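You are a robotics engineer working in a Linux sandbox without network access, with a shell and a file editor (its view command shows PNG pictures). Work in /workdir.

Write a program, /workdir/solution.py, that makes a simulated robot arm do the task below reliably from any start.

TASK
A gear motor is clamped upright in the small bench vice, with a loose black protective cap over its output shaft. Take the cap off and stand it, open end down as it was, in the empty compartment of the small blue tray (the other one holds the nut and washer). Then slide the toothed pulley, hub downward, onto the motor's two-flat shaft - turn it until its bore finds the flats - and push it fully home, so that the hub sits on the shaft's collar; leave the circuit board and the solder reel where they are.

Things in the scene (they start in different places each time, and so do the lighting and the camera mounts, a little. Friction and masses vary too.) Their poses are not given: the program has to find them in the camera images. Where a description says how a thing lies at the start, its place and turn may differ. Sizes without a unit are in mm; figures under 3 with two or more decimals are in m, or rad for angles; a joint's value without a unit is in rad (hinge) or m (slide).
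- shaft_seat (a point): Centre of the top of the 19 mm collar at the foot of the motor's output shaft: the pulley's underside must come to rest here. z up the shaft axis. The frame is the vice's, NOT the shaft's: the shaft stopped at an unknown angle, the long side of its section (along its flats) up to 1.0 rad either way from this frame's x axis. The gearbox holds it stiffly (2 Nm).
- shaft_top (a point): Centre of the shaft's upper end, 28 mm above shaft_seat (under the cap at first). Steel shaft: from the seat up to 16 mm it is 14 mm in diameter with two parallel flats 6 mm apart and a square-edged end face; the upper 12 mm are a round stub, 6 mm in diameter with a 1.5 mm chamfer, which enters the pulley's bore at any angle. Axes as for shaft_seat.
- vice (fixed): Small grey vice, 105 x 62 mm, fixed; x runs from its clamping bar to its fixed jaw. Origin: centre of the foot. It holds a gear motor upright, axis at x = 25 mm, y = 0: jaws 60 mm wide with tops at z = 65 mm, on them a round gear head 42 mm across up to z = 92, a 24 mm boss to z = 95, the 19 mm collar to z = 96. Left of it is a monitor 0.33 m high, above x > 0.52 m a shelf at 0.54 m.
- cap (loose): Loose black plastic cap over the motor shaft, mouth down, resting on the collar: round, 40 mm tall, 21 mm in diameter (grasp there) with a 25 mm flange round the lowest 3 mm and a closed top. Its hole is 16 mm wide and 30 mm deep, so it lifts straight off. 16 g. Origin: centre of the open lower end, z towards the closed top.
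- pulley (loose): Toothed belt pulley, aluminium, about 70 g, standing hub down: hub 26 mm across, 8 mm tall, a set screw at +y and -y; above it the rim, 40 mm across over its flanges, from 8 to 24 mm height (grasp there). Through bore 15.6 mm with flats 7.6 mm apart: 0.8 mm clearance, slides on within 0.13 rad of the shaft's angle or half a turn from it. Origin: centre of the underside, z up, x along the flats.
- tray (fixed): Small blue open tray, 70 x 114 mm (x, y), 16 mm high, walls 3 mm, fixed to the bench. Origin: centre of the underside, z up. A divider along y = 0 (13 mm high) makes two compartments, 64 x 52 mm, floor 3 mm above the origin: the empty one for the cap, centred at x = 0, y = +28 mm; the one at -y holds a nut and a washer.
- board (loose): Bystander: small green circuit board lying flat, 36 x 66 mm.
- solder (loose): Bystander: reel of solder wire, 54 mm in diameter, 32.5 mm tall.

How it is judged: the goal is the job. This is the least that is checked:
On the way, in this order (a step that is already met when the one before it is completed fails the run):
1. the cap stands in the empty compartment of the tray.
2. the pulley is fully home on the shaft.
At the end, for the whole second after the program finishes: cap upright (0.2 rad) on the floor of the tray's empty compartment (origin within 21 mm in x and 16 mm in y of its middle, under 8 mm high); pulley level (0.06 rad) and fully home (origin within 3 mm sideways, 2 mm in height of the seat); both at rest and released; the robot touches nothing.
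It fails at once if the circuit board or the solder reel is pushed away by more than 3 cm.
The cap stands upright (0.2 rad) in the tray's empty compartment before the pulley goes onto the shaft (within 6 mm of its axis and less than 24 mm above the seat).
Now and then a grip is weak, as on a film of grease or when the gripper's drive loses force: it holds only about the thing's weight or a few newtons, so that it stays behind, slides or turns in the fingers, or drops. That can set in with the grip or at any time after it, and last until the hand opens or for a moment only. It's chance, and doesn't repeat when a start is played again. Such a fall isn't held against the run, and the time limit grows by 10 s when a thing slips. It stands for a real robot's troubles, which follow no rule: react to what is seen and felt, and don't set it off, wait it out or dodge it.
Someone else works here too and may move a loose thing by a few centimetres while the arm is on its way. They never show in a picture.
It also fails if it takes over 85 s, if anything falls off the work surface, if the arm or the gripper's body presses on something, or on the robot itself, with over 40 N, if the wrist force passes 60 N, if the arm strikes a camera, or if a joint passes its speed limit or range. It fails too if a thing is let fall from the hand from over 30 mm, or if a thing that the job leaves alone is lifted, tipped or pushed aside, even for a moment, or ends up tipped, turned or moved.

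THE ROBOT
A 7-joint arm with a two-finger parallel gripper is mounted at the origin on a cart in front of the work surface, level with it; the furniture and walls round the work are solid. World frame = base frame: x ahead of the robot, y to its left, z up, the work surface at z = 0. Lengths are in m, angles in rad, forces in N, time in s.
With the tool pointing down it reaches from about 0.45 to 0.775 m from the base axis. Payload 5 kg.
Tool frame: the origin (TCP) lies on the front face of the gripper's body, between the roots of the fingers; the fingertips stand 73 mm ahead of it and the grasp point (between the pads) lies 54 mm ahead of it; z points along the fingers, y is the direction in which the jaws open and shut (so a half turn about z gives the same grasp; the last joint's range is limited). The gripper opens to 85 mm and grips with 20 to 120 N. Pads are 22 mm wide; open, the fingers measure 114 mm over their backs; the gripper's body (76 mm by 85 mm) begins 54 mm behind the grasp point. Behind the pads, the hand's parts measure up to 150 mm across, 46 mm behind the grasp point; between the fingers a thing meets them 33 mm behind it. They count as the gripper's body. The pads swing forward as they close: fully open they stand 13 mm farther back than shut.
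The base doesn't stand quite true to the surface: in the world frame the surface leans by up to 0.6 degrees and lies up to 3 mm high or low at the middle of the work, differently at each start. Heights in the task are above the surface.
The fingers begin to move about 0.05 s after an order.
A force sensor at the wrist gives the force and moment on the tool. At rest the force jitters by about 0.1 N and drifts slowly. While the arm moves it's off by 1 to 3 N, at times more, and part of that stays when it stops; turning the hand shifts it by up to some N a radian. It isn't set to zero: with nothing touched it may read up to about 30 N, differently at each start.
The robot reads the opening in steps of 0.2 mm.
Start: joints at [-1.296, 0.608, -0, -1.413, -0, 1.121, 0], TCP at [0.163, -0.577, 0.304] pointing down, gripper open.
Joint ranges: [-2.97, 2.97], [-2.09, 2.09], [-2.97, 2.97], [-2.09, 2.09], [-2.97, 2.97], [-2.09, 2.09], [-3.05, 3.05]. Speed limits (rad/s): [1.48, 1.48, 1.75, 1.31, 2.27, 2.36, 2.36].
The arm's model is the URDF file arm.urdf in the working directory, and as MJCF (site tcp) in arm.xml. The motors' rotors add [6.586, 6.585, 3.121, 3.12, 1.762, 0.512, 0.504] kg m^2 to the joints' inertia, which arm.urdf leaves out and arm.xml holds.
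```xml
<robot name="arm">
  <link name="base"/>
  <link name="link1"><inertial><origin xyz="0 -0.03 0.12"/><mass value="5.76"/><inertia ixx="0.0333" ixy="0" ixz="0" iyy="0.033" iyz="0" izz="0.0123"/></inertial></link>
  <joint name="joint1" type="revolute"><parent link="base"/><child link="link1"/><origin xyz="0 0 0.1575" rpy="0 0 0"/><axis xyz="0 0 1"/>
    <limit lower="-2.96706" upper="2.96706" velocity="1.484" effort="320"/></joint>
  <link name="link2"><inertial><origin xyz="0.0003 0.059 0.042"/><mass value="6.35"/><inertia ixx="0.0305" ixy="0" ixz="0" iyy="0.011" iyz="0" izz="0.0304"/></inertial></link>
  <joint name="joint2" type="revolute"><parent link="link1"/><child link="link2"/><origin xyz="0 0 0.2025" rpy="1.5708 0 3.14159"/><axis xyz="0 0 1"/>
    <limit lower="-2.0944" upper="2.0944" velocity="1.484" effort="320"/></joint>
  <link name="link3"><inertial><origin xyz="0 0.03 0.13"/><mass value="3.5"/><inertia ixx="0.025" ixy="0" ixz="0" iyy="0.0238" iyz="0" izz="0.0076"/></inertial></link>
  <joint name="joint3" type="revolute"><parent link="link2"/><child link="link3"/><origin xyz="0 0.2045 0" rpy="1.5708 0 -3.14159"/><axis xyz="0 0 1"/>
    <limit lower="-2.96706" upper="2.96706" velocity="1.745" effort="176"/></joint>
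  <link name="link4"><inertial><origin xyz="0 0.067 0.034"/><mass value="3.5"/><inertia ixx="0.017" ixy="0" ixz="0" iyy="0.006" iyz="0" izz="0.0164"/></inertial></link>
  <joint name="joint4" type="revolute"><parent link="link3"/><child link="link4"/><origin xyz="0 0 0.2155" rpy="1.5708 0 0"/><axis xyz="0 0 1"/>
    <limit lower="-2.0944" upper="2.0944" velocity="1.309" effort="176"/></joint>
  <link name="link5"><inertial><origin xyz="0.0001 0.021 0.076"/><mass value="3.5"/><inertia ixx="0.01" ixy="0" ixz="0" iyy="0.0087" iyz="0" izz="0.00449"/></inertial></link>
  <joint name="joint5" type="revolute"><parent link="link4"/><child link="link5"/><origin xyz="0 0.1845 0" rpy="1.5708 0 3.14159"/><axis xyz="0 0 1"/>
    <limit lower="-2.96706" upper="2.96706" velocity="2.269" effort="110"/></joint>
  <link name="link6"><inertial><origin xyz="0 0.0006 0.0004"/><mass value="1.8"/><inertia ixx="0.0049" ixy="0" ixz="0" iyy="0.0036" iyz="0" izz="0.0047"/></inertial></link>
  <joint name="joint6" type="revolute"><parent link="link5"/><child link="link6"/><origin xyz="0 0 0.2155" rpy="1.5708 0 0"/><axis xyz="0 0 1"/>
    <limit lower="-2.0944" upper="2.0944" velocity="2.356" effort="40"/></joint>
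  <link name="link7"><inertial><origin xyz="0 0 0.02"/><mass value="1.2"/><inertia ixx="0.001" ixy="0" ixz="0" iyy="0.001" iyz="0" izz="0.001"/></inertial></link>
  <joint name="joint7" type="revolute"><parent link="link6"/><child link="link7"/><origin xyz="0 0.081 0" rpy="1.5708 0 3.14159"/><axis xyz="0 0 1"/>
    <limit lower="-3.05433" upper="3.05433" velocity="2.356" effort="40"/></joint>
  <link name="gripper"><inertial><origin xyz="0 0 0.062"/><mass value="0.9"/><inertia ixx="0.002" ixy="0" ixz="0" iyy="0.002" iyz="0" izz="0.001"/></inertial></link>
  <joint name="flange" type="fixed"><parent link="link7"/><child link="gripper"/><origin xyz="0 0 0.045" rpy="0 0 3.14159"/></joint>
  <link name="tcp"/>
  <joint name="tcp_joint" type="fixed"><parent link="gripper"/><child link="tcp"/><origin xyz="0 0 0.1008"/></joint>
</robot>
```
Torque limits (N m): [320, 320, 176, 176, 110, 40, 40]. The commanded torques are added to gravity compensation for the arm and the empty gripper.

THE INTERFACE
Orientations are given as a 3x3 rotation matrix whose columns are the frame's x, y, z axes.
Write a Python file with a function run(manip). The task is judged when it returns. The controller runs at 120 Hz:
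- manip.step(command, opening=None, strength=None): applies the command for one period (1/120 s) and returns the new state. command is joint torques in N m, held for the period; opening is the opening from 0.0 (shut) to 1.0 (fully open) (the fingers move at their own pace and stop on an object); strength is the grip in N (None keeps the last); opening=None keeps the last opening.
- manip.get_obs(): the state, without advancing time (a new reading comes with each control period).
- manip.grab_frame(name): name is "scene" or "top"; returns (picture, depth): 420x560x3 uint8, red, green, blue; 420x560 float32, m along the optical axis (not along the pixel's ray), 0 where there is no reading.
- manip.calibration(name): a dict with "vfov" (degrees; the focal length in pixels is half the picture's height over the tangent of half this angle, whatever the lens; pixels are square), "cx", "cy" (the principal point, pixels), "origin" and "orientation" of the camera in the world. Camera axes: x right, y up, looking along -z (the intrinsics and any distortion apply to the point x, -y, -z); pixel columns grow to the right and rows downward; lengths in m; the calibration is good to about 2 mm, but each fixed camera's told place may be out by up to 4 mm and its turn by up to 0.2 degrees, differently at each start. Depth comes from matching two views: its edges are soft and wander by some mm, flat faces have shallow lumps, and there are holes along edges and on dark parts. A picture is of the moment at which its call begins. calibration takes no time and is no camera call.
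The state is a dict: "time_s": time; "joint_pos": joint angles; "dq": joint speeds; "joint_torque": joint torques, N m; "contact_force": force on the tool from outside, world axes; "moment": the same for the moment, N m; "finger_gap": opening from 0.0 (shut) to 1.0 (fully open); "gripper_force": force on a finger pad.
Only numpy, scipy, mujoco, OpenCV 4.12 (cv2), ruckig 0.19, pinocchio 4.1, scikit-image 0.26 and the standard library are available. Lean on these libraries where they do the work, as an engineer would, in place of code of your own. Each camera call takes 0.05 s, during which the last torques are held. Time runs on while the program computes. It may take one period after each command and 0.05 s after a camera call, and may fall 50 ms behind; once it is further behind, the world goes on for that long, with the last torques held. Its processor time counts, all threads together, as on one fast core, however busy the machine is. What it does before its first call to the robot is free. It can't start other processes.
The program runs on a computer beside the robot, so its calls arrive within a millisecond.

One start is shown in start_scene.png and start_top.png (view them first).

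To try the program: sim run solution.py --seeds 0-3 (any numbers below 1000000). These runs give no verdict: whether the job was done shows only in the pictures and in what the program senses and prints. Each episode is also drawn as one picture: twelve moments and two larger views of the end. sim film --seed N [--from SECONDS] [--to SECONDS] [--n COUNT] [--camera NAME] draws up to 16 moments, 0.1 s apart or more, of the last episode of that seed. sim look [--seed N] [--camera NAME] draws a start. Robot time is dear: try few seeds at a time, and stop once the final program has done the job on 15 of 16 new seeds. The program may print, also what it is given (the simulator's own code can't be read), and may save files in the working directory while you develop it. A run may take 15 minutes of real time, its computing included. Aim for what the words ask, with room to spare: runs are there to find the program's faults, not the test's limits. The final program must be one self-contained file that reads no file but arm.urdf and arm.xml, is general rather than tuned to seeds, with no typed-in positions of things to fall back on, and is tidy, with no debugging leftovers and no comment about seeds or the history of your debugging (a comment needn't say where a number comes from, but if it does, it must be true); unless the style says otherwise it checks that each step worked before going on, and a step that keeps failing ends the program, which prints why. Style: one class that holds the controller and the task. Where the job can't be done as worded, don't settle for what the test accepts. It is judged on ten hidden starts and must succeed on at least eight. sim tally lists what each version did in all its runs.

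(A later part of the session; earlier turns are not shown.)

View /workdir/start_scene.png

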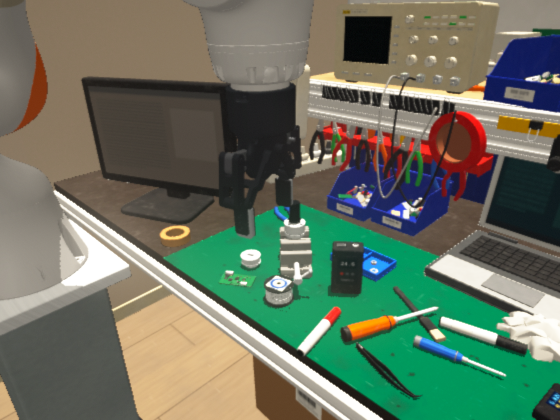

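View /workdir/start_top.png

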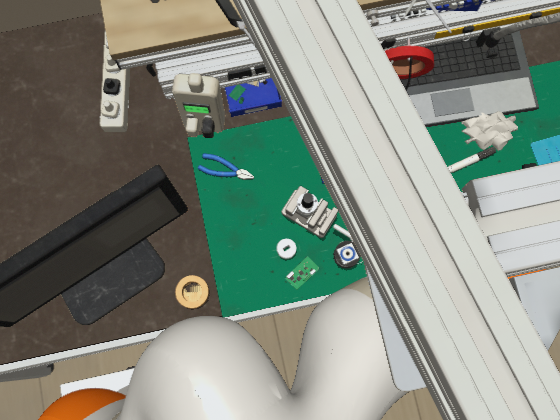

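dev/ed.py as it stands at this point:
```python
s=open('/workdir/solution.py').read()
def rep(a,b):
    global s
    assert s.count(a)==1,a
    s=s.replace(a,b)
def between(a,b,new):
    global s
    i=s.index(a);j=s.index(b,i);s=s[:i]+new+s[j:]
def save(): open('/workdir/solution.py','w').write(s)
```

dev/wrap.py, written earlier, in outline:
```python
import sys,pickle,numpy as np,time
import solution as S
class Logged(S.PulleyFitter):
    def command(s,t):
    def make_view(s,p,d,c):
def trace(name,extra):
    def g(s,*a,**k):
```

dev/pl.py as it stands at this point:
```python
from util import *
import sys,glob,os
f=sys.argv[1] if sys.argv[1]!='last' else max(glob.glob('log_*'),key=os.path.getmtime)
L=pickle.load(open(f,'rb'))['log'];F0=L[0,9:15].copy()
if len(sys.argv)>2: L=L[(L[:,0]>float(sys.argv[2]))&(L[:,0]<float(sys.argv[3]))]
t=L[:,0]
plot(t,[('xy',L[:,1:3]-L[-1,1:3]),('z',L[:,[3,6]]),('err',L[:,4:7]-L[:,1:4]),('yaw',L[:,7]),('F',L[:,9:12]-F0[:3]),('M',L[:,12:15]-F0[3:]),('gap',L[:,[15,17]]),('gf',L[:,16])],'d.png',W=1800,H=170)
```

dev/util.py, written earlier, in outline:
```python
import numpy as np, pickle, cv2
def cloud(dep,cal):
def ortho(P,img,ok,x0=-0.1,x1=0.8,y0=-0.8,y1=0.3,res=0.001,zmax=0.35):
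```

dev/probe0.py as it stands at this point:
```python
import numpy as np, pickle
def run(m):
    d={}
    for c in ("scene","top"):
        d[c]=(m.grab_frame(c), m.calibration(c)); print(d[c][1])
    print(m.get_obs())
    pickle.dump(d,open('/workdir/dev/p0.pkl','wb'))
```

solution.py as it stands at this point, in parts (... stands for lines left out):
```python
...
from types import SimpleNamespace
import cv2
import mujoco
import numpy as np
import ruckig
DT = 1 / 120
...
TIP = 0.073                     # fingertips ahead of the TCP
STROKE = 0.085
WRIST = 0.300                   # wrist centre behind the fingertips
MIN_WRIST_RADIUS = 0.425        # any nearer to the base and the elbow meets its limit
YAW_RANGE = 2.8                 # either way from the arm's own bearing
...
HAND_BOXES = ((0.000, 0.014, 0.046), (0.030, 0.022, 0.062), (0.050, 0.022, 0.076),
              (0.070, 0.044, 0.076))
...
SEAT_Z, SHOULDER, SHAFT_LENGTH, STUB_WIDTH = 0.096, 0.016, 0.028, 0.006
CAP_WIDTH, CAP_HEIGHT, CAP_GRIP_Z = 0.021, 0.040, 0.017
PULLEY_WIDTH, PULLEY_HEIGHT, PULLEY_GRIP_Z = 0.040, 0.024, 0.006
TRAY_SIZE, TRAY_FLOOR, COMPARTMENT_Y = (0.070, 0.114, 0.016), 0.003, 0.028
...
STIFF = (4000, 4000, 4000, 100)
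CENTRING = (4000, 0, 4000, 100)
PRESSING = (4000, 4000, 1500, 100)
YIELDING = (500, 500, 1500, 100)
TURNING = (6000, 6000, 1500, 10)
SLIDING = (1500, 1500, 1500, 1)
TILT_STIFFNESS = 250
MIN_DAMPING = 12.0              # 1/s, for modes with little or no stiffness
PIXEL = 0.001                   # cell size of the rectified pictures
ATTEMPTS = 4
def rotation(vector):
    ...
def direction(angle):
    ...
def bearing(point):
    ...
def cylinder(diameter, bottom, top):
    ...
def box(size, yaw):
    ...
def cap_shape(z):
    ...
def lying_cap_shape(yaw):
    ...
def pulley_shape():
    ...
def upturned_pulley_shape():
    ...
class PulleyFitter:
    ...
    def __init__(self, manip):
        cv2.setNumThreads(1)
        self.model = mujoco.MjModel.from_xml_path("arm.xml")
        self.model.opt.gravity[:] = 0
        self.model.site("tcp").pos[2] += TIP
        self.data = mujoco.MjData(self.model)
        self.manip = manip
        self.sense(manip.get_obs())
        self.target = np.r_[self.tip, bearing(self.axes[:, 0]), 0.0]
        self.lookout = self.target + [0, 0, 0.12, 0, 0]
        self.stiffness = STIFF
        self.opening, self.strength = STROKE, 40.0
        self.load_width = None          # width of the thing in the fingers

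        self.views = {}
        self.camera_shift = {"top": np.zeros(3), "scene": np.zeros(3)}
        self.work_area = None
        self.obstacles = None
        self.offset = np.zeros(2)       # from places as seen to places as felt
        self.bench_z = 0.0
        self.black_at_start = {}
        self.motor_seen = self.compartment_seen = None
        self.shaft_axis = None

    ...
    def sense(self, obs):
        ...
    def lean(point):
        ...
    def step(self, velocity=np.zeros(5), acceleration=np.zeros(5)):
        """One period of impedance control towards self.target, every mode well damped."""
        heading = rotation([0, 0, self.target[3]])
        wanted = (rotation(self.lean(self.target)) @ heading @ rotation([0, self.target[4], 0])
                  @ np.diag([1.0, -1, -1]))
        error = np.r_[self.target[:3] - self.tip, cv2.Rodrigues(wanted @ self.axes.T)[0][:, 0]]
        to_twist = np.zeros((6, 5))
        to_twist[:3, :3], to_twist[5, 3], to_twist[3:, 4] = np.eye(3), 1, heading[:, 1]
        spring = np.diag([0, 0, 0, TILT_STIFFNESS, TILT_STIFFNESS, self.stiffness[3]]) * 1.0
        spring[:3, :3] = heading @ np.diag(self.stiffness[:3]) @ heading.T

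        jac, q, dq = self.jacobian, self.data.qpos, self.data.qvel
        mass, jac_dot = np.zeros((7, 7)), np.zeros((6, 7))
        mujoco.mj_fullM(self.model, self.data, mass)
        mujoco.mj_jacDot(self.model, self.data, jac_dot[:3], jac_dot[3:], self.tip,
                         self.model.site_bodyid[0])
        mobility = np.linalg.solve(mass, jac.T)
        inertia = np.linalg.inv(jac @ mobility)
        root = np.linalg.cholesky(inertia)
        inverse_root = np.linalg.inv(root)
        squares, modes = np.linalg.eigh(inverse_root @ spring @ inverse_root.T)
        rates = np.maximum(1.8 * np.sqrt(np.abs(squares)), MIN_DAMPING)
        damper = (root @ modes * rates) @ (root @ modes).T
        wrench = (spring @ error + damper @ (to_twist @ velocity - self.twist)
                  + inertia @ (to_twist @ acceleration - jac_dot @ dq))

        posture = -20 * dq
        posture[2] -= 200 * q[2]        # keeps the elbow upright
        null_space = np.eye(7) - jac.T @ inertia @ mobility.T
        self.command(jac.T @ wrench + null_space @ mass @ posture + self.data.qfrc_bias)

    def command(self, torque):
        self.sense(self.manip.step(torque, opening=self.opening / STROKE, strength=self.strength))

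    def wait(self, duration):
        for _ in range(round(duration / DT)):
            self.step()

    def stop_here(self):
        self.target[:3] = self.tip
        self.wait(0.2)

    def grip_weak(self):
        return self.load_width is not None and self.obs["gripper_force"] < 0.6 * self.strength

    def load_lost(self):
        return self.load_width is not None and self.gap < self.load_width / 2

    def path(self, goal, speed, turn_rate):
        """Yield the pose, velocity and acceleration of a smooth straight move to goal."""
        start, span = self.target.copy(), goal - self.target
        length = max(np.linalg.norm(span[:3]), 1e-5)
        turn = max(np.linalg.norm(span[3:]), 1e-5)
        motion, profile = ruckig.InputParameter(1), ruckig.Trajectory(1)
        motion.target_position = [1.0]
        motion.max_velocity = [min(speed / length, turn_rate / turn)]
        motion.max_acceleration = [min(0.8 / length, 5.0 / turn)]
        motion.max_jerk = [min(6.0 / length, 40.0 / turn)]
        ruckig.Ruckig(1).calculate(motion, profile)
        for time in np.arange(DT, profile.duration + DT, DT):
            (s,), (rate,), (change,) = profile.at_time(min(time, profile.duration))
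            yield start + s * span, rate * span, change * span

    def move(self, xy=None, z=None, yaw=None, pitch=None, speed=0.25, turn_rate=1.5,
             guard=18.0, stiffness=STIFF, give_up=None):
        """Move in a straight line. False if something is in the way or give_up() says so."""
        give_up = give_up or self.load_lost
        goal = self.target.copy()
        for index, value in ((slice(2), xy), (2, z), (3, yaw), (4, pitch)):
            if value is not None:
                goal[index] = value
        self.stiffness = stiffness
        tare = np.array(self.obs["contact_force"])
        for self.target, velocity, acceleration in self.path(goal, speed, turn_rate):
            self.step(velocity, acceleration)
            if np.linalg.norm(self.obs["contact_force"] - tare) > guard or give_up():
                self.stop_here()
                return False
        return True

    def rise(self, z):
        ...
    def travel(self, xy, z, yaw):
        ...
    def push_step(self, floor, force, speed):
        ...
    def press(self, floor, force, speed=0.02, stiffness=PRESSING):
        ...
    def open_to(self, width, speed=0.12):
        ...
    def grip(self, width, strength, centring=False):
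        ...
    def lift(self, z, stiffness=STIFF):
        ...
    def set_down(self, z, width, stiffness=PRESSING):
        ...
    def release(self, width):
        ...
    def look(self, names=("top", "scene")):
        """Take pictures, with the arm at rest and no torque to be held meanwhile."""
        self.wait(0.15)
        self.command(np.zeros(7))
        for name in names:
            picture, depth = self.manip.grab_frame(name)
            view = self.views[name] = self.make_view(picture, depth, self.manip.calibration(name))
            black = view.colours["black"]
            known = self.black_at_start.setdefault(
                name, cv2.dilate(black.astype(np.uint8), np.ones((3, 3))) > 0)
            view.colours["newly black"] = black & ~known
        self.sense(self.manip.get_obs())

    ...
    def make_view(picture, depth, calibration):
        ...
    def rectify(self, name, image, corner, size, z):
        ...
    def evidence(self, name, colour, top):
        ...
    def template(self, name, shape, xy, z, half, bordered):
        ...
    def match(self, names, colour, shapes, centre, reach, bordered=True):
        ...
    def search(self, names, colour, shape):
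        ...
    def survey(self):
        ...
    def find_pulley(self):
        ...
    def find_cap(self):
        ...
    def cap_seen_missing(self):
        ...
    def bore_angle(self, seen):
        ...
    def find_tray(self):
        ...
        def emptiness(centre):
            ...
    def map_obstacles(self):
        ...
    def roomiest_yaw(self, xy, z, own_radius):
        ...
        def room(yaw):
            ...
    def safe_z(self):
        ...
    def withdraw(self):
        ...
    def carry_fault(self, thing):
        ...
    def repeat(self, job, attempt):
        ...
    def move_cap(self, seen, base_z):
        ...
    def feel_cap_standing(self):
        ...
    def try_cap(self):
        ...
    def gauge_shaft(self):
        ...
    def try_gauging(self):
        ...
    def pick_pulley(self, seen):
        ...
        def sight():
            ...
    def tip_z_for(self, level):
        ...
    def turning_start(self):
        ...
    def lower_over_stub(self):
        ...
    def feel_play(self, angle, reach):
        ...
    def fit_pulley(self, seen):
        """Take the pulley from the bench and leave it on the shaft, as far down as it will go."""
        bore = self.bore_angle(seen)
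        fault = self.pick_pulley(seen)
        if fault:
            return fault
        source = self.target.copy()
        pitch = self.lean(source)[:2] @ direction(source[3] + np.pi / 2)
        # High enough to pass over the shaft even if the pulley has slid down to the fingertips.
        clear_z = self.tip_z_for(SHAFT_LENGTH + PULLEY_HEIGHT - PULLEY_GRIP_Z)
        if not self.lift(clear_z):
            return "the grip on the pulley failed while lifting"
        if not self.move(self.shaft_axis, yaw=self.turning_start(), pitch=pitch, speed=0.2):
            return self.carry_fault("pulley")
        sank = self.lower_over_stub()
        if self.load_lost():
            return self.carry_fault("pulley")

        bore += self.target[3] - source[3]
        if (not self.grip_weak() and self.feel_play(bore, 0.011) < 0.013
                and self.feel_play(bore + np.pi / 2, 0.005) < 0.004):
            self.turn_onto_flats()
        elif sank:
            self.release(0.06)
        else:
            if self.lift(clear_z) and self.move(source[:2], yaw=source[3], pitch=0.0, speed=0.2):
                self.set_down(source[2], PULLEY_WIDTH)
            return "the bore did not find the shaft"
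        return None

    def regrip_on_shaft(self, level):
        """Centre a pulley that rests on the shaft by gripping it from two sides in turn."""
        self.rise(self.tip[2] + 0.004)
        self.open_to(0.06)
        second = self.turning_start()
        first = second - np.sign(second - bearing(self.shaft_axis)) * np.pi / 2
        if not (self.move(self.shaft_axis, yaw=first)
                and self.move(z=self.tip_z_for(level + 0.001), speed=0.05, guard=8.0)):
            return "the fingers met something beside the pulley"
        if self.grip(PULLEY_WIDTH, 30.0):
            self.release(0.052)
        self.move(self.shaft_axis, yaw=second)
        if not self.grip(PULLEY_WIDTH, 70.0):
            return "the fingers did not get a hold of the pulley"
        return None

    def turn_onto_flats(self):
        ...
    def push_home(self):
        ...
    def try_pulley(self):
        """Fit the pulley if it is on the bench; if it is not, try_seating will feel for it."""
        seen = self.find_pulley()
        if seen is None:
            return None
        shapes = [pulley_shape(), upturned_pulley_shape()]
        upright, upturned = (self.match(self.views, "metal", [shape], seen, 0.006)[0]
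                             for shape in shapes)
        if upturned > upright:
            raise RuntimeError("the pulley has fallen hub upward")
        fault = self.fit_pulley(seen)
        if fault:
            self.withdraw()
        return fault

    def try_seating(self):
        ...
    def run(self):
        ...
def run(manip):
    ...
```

```bash
cd /workdir/dev; python - <<'E'
from ed import *
rep('''    def stop_here(self):''','''    def rest(self):
        """Settle and send no torque, so that the arm stays put during pictures and computing."""
        self.wait(0.15)
        self.command(np.zeros(7))

    def stop_here(self):''')
rep('''        """Take pictures, with the arm at rest and no torque to be held meanwhile."""
        self.wait(0.15)
        self.command(np.zeros(7))
''','''        self.rest()
''')
rep('''        seen = self.find_pulley()
        if seen is None:
            return None
''','''        self.rest()
        seen = self.find_pulley()
        if seen is None:
            return None
''')
between('''        if (not self.grip_weak() and self.feel_play''',"    def regrip_on",'''        if sank and self.grip_weak():
            self.release(0.06)
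        elif (self.feel_play(bore, 0.011) < 0.013
              and self.feel_play(bore + np.pi / 2, 0.005) < 0.004):
            self.turn_onto_flats()
        elif sank:                      # too much play: the pulley is sliding in the fingers
            self.release(0.06)
        elif self.move(z=clear_z) and self.move(source[:2], yaw=source[3], pitch=0.0, speed=0.2):
            self.set_down(source[2], PULLEY_WIDTH)
            return "the bore did not find the shaft"
        else:
            return self.carry_fault("pulley")
        return None

''')
rep("speed=0.25, turn_rate=1.5,\n             guard=18.0, stiffness=STIFF, give_up=None):","speed=0.25, guard=18.0,\n             stiffness=STIFF, give_up=None):")
rep("self.path(goal, speed, turn_rate)","self.path(goal, speed)")
rep("def path(self, goal, speed, turn_rate)","def path(self, goal, speed)")
rep("turn_rate / turn","1.5 / turn")
rep("np.diag([0, 0, 0, TILT_STIFFNESS, TILT_STIFFNESS, self.stiffness[3]]) * 1.0","np.diag([0.0, 0.0, 0.0, TILT_STIFFNESS, TILT_STIFFNESS, self.stiffness[3]])")
rep("        self.opening, self.strength = STROKE, 40.0","        self.opening, self.strength = STROKE, 40.0")
save()
E
cat > inject.py <<'E'
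import sys; sys.path.insert(0,'/workdir/dev')
import wrap, numpy as np
S=wrap.S; L=wrap.Logged
class A(L):
    "pad force reads low during the cap's lift; pulley gripped 4.5 mm off; first turn skipped"
    w=0;n=0
    def grip_weak(s):
        if s.w==0 and s.load_width==S.CAP_WIDTH and s.tip[2]>.135: s.w=1; return True
        return super().grip_weak()
    def pick_pulley(s,seen):
        y=s.roomiest_yaw(seen,.006,.032); o=s.offset.copy(); s.offset=o+.0045*S.direction(y)
        r=super().pick_pulley(seen); s.offset=o; return r
    def turn_onto_flats(s):
        s.n+=1
        if s.n==1: s.release(.06)
        else: super().turn_onto_flats()
class B(L):
    "pulley shifted 35 mm towards the base behind the program's back; pad force low on its lift"
    n=0;w=1
    def grip_weak(s):
        if s.w==0 and s.load_width==S.PULLEY_WIDTH and s.tip[2]>.07: s.w=1; return True
        return super().grip_weak()
    def fit_pulley(s,seen):
        s.n+=1
        if s.n==1:
            v=dict(s.views); s.pick_pulley(seen); z=s.target[2]; s.move(z=z+.01)
            s.move(s.target[:2]+[-.015,.032]); s.set_down(z,.04); s.rise(s.safe_z()); s.views=v; s.w=0
        return super().fit_pulley(seen)
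class C(L):
    "cap first left standing on the bench; pulley first gripped 10 mm off"
    c=0;n=0
    def move_cap(s,seen,z):
        s.c+=1
        if s.c>1: return super().move_cap(seen,z)
        k=s.compartment_seen; s.compartment_seen=k+[.005,.085]; print(super().move_cap(seen,z)); s.compartment_seen=k
        return 'injected'
    def pick_pulley(s,seen):
        s.n+=1
        y=s.roomiest_yaw(seen,.006,.032); o=s.offset.copy(); s.offset=o+(.010 if s.n==1 else 0)*S.direction(y)
        r=super().pick_pulley(seen); s.offset=o; return r
class D(L):
    "the grip is let go to a few newtons with the pulley on the shoulder: loose fingers"
    n=0
    def feel_play(s,a,r):
        s.n+=1
        if s.n==1: s.opening=.0405; s.wait(.2)
        return super().feel_play(a,r)
def run(m):
    k=int(m.calibration('top')['origin'][0]*1e6)
    cls={90274:A,93789:B,109811:C,108718:D}[k]; print(cls.__doc__); wrap.run(m,cls)
E
python -c "import inject"; cd ..; time timeout 1500 sim run dev/inject.py --seeds 5-8
```

```text
seed 5: ran (54.29 s, 0.34 s of it while the program computed)
  peaks (forces smoothed over 0.04 s; joint_speed as a share of its limit): {'wrist_N': 19.99, 'joint_speed': 0.63}
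  printed:
    pad force reads low during the cap's lift; pulley gripped 4.5 mm off; first turn skipped
      1.2-  8.3 move_cap -> the grip on the cap failed while lifting z 0.1131 off [0.0006 0.0002]
    Trying to stand the cap in the tray: the grip on the cap failed while lifting.
     19.7- 22.4 feel_cap_standing -> True top 0.0429
     11.0- 22.4 move_cap -> None z 0.1158 off [0.0007 0.0003]
     22.4- 30.7 gauge_shaft -> None off [ 0.0017 -0.0009] bench 0.0005
    The grip is weak: gripping again.
     31.4- 37.6 pick_pulley -> None gap 0.0372 gf 70 r 0.467
     39.5- 43.7 lower_over_stub -> True level 18.5 dxy [ 3.3 -0.6]
     43.7- 45.7 feel_play -> 0.0102 level 18.8 dxy [ 5.3 -0. ]
     45.7- 47.0 feel_play -> 0.0023 level 18.6 dxy [ 5.5 -0.9]
     47.6- 50.2 push_home -> 0.0001 
    Done: the cap is in the tray and the pulley is home.
    end t=53.0 log_90274.pkl
seed 6: ran (39.03 s, 0.56 s of it while the program computed)
  peaks (forces smoothed over 0.04 s; joint_speed as a share of its limit): {'wrist_N': 20.01, 'joint_speed': 0.73}
  printed:
    the grip is let go to a few newtons with the pulley on the shoulder: loose fingers
     10.5- 13.0 feel_cap_standing -> True top 0.0463
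      1.2- 13.0 move_cap -> None z 0.1158 off [-0.001  -0.0002]
     13.0- 21.2 gauge_shaft -> None off [-0.0017  0.0013] bench 0.0039
     21.9- 26.3 pick_pulley -> None gap 0.0370 gf 70 r 0.477
     28.2- 29.8 lower_over_stub -> True level 17.9 dxy [-0.3  0.3]
     30.0- 32.1 feel_play -> 0.0165 level 19.9 dxy [-1.2  0.6]
     32.6- 35.1 push_home -> 0.0001 
    Done: the cap is in the tray and the pulley is home.
    end t=37.7 log_108718.pkl
seed 7: ran (83.19 s, 0.79 s of it while the program computed)
  peaks (forces smoothed over 0.04 s; joint_speed as a share of its limit): {'wrist_N': 20.29, 'joint_speed': 0.63}
  printed:
    cap first left standing on the bench; pulley first gripped 10 mm off
     10.5- 13.1 feel_cap_standing -> True top 0.0434
      1.2- 13.1 move_cap -> None z 0.1158 off [-0.0009 -0.0011]
    None
    Trying to stand the cap in the tray: injected.
     27.5- 30.1 feel_cap_standing -> True top 0.0457
     16.1- 30.1 move_cap -> None z 0.1158 off [-0.0009 -0.0011]
     30.1- 38.2 gauge_shaft -> None off [-0.002  -0.0012] bench 0.0031
     39.0- 43.3 pick_pulley -> None gap 0.0367 gf 70 r 0.480
     45.2- 49.9 lower_over_stub -> False level 30.7 dxy [-0.2 -2.9]
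     49.9- 52.0 feel_play -> 0.0212 level 29.7 dxy [-0.5 -2.6]
    Trying to put the pulley on the shaft: the bore did not find the shaft.
     60.0- 65.7 pick_pulley -> None gap 0.0375 gf 70 r 0.471
     67.6- 69.2 lower_over_stub -> True level 17.9 dxy [-0.6  0.3]
     69.2- 71.2 feel_play -> 0.0103 level 18.9 dxy [-0.3 -0.1]
     71.2- 72.5 feel_play -> 0.0021 level 18.7 dxy [-0.9 -0.6]
     72.5- 76.5 turn_onto_flats -> None level -0.1 dxy [ 0.5 -0.8]
     76.5- 79.1 push_home -> 0.0001 
    Done: the cap is in the tray and the pulley is home.
    end t=81.9 log_109811.pkl
seed 8: ran (70.26 s, 0.29 s of it while the program computed)
  peaks (forces smoothed over 0.04 s; joint_speed as a share of its limit): {'wrist_N': 26.75, 'joint_speed': 0.63}
  printed:
    pulley shifted 35 mm towards the base behind the program's back; pad force low on its lift
     10.4- 13.0 feel_cap_standing -> True top 0.0440
      1.2- 13.0 move_cap -> None z 0.1158 off [-0. -0.]
     13.0- 21.3 gauge_shaft -> None off [0.0006 0.0009] bench 0.0012
     22.0- 26.6 pick_pulley -> None gap 0.0372 gf 70 r 0.430
     31.2- 33.0 pick_pulley -> the pulley has been moved gap 0.0620 gf 0 r 0.430
    Trying to put the pulley on the shaft: the pulley has been moved.
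     36.2- 41.8 pick_pulley -> None gap 0.0372 gf 70 r 0.401
    Trying to put the pulley on the shaft: the grip on the pulley failed while lifting.
     48.8- 54.4 pick_pulley -> None gap 0.0372 gf 70 r 0.402
     56.5- 58.0 lower_over_stub -> True level 17.7 dxy [ 0.5 -0.3]
     58.0- 60.1 feel_play -> 0.0100 level 18.8 dxy [ 0.5 -0.5]
     60.1- 61.4 feel_play -> 0.0023 level 18.6 dxy [ 0.1 -0.5]
     61.4- 63.3 turn_onto_flats -> None level 0.1 dxy [-0.  -0.5]
     63.3- 66.2 push_home -> 0.0001 
    Done: the cap is in the tray and the pulley is home.
    end t=69.0 log_93789.pkl
seed 5 drawn, picture: /workdir/pics/film_34_5.png
seed 6 drawn, picture: /workdir/pics/film_34_6.png
seed 7 drawn, picture: /workdir/pics/film_34_7.png
seed 8 drawn, picture: /workdir/pics/film_34_8.png
4 run

real	3m3.433s
user	0m0.078s
sys	0m0.026s
```

```bash
cd /workdir/dev; python pl.py log_90274.pkl 46.5 51; python - <<'E'
from util import *
o=[]
for f in ('log_90274.pkl','log_108718.pkl','log_109811.pkl'):
    P=pickle.load(open(f,'rb'))['pics'];r=[]
    for t,p,d,c in P[-2:]:
        L=pickle.load(open(f,'rb'))['log'];x=L[L[:,0]>L[-1,0]-3.2][0,1:4]
        q=c['orientation'].T@(np.r_[x[:2],.105]-c['origin']);fo=210/np.tan(np.radians(c['vfov'])/2);u=int(c['cx']+fo*q[0]/-q[2]);v=int(c['cy']-fo*q[1]/-q[2])
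        r.append(cv2.resize(p[v-25:v+25,u-25:u+25],None,fx=8,fy=8,interpolation=2))
    o.append(np.vstack(r))
cv2.imwrite('o.png',np.hstack(o)[...,::-1])
E
cd ..; timeout 600 sim film --seed 5 --from 47 --to 50.2 --n 12
```

View /workdir/dev/o.png

View /workdir/dev/d.png

```text
picture: /workdir/pics/part_0_5.png
```

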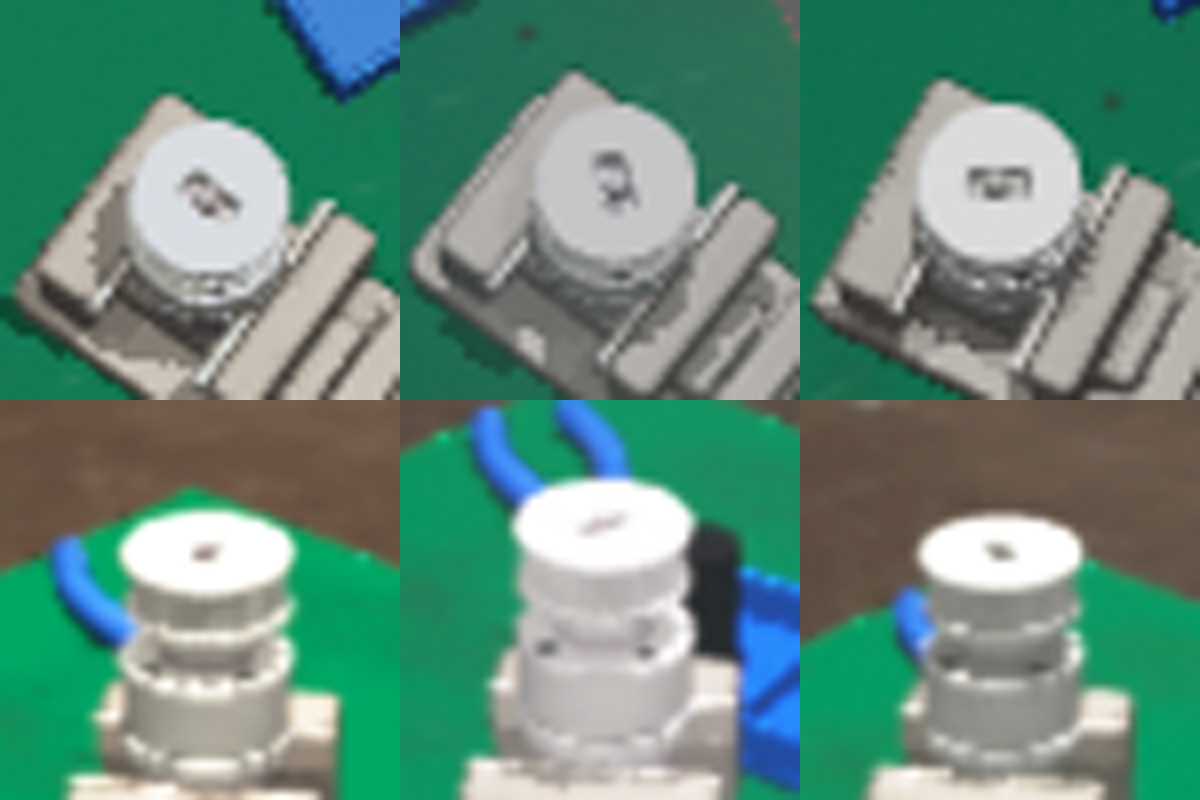

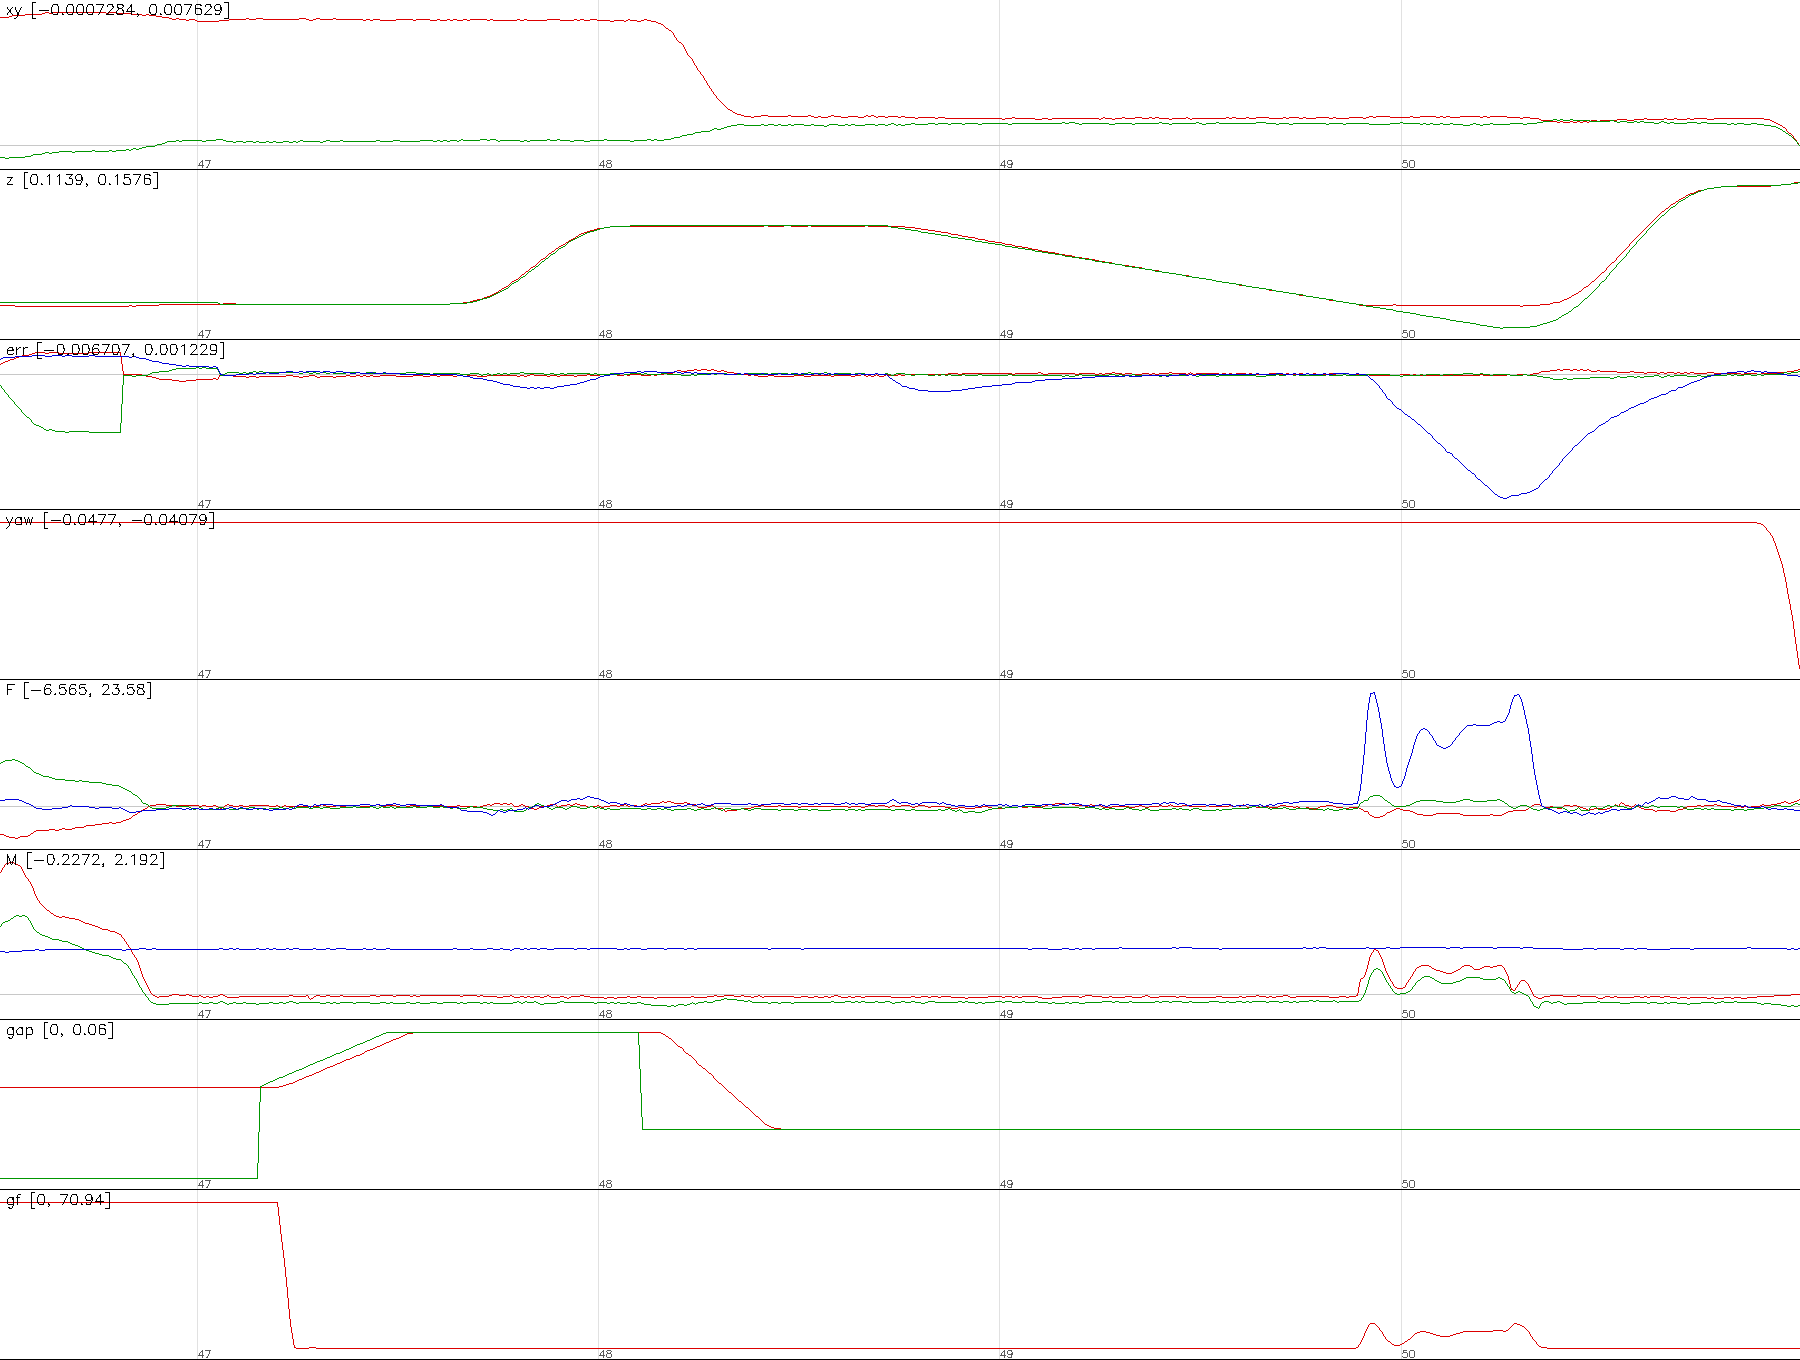

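```bash
cd /workdir/dev; cat > inject2.py <<'E'
import sys; sys.path.insert(0,'/workdir/dev')
import wrap, numpy as np
S=wrap.S; L=wrap.Logged
class A(L):
    "let go on the shoulder, 3 mm off centre, without turning"
    n=0
    def turn_onto_flats(s):
        s.n+=1
        if s.n==1: s.move(s.target[:2]+.003*S.direction(s.b),speed=.02,stiffness=S.YIELDING); s.release(.06)
        else: super().turn_onto_flats()
    def feel_play(s,a,r):
        if r>.01: s.b=a
        return super().feel_play(a,r)
class B(L):
    "pulley held 9 mm lower in the fingers than the program thinks"
    n=0
    def pick_pulley(s,seen):
        s.n+=1; d=.009*(s.n==1); s.bench_z+=d; r=super().pick_pulley(seen); s.bench_z-=d; return r
def run(m):
    k=int(m.calibration('top')['origin'][0]*1e6)
    cls={109811:A,93789:B}[k]; print(cls.__doc__); wrap.run(m,cls)
E
python -c "import inject2"; cd ..; timeout 1500 sim run dev/inject2.py --seeds 7-8
```

```text
seed 7: ran (52.68 s, 0.29 s of it while the program computed)
  peaks (forces smoothed over 0.04 s; joint_speed as a share of its limit): {'wrist_N': 19.94, 'joint_speed': 0.63}
  printed:
    let go on the shoulder, 3 mm off centre, without turning
     10.3- 12.8 feel_cap_standing -> True top 0.0458
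      1.2- 12.8 move_cap -> None z 0.1158 off [-0.0003 -0.0001]
     12.8- 20.9 gauge_shaft -> None off [-0.002  -0.0011] bench 0.0031
     21.7- 26.1 pick_pulley -> None gap 0.0375 gf 70 r 0.471
     28.0- 29.6 lower_over_stub -> True level 17.9 dxy [-0.6  0.2]
     29.6- 31.6 feel_play -> 0.0103 level 18.9 dxy [-0.2 -0.2]
     31.6- 33.0 feel_play -> 0.0021 level 18.7 dxy [-0.9 -0.7]
     33.8- 35.8 push_home -> 0.0166 
    The pulley stands 16.6 mm above the collar: turning it again.
     35.8- 42.5 regrip_on_shaft -> None level 18.4 dxy [-0.1 -0. ]
     42.5- 46.0 turn_onto_flats -> None level 2.3 dxy [0.1 0.1]
     46.0- 48.6 push_home -> 0.0001 
    Done: the cap is in the tray and the pulley is home.
    end t=51.4 log_109811.pkl
seed 8: ran (47.73 s, 0.38 s of it while the program computed)
  peaks (forces smoothed over 0.04 s; joint_speed as a share of its limit): {'wrist_N': 19.77, 'joint_speed': 0.63}
  printed:
    pulley held 9 mm lower in the fingers than the program thinks
     10.4- 13.0 feel_cap_standing -> True top 0.0440
      1.2- 13.0 move_cap -> None z 0.1158 off [-0. -0.]
     13.0- 21.3 gauge_shaft -> None off [0.0006 0.0009] bench 0.0012
     22.1- 26.7 pick_pulley -> None gap 0.0362 gf 70 r 0.430
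     28.6- 33.4 lower_over_stub -> False level 28.1 dxy [ 0.1 -0.9]
     33.4- 35.5 feel_play -> 0.0109 level 27.3 dxy [-0.4  0.1]
     35.5- 36.8 feel_play -> 0.0023 level 27.1 dxy [-0.7  0.4]
     36.8- 41.1 turn_onto_flats -> None level 9.1 dxy [-0.3 -0.7]
     41.1- 43.6 push_home -> 0.0001 
    Done: the cap is in the tray and the pulley is home.
    end t=46.4 log_93789.pkl
seed 7 drawn, picture: /workdir/pics/film_36_7.png
seed 8 drawn, picture: /workdir/pics/film_36_8.png
2 run
```

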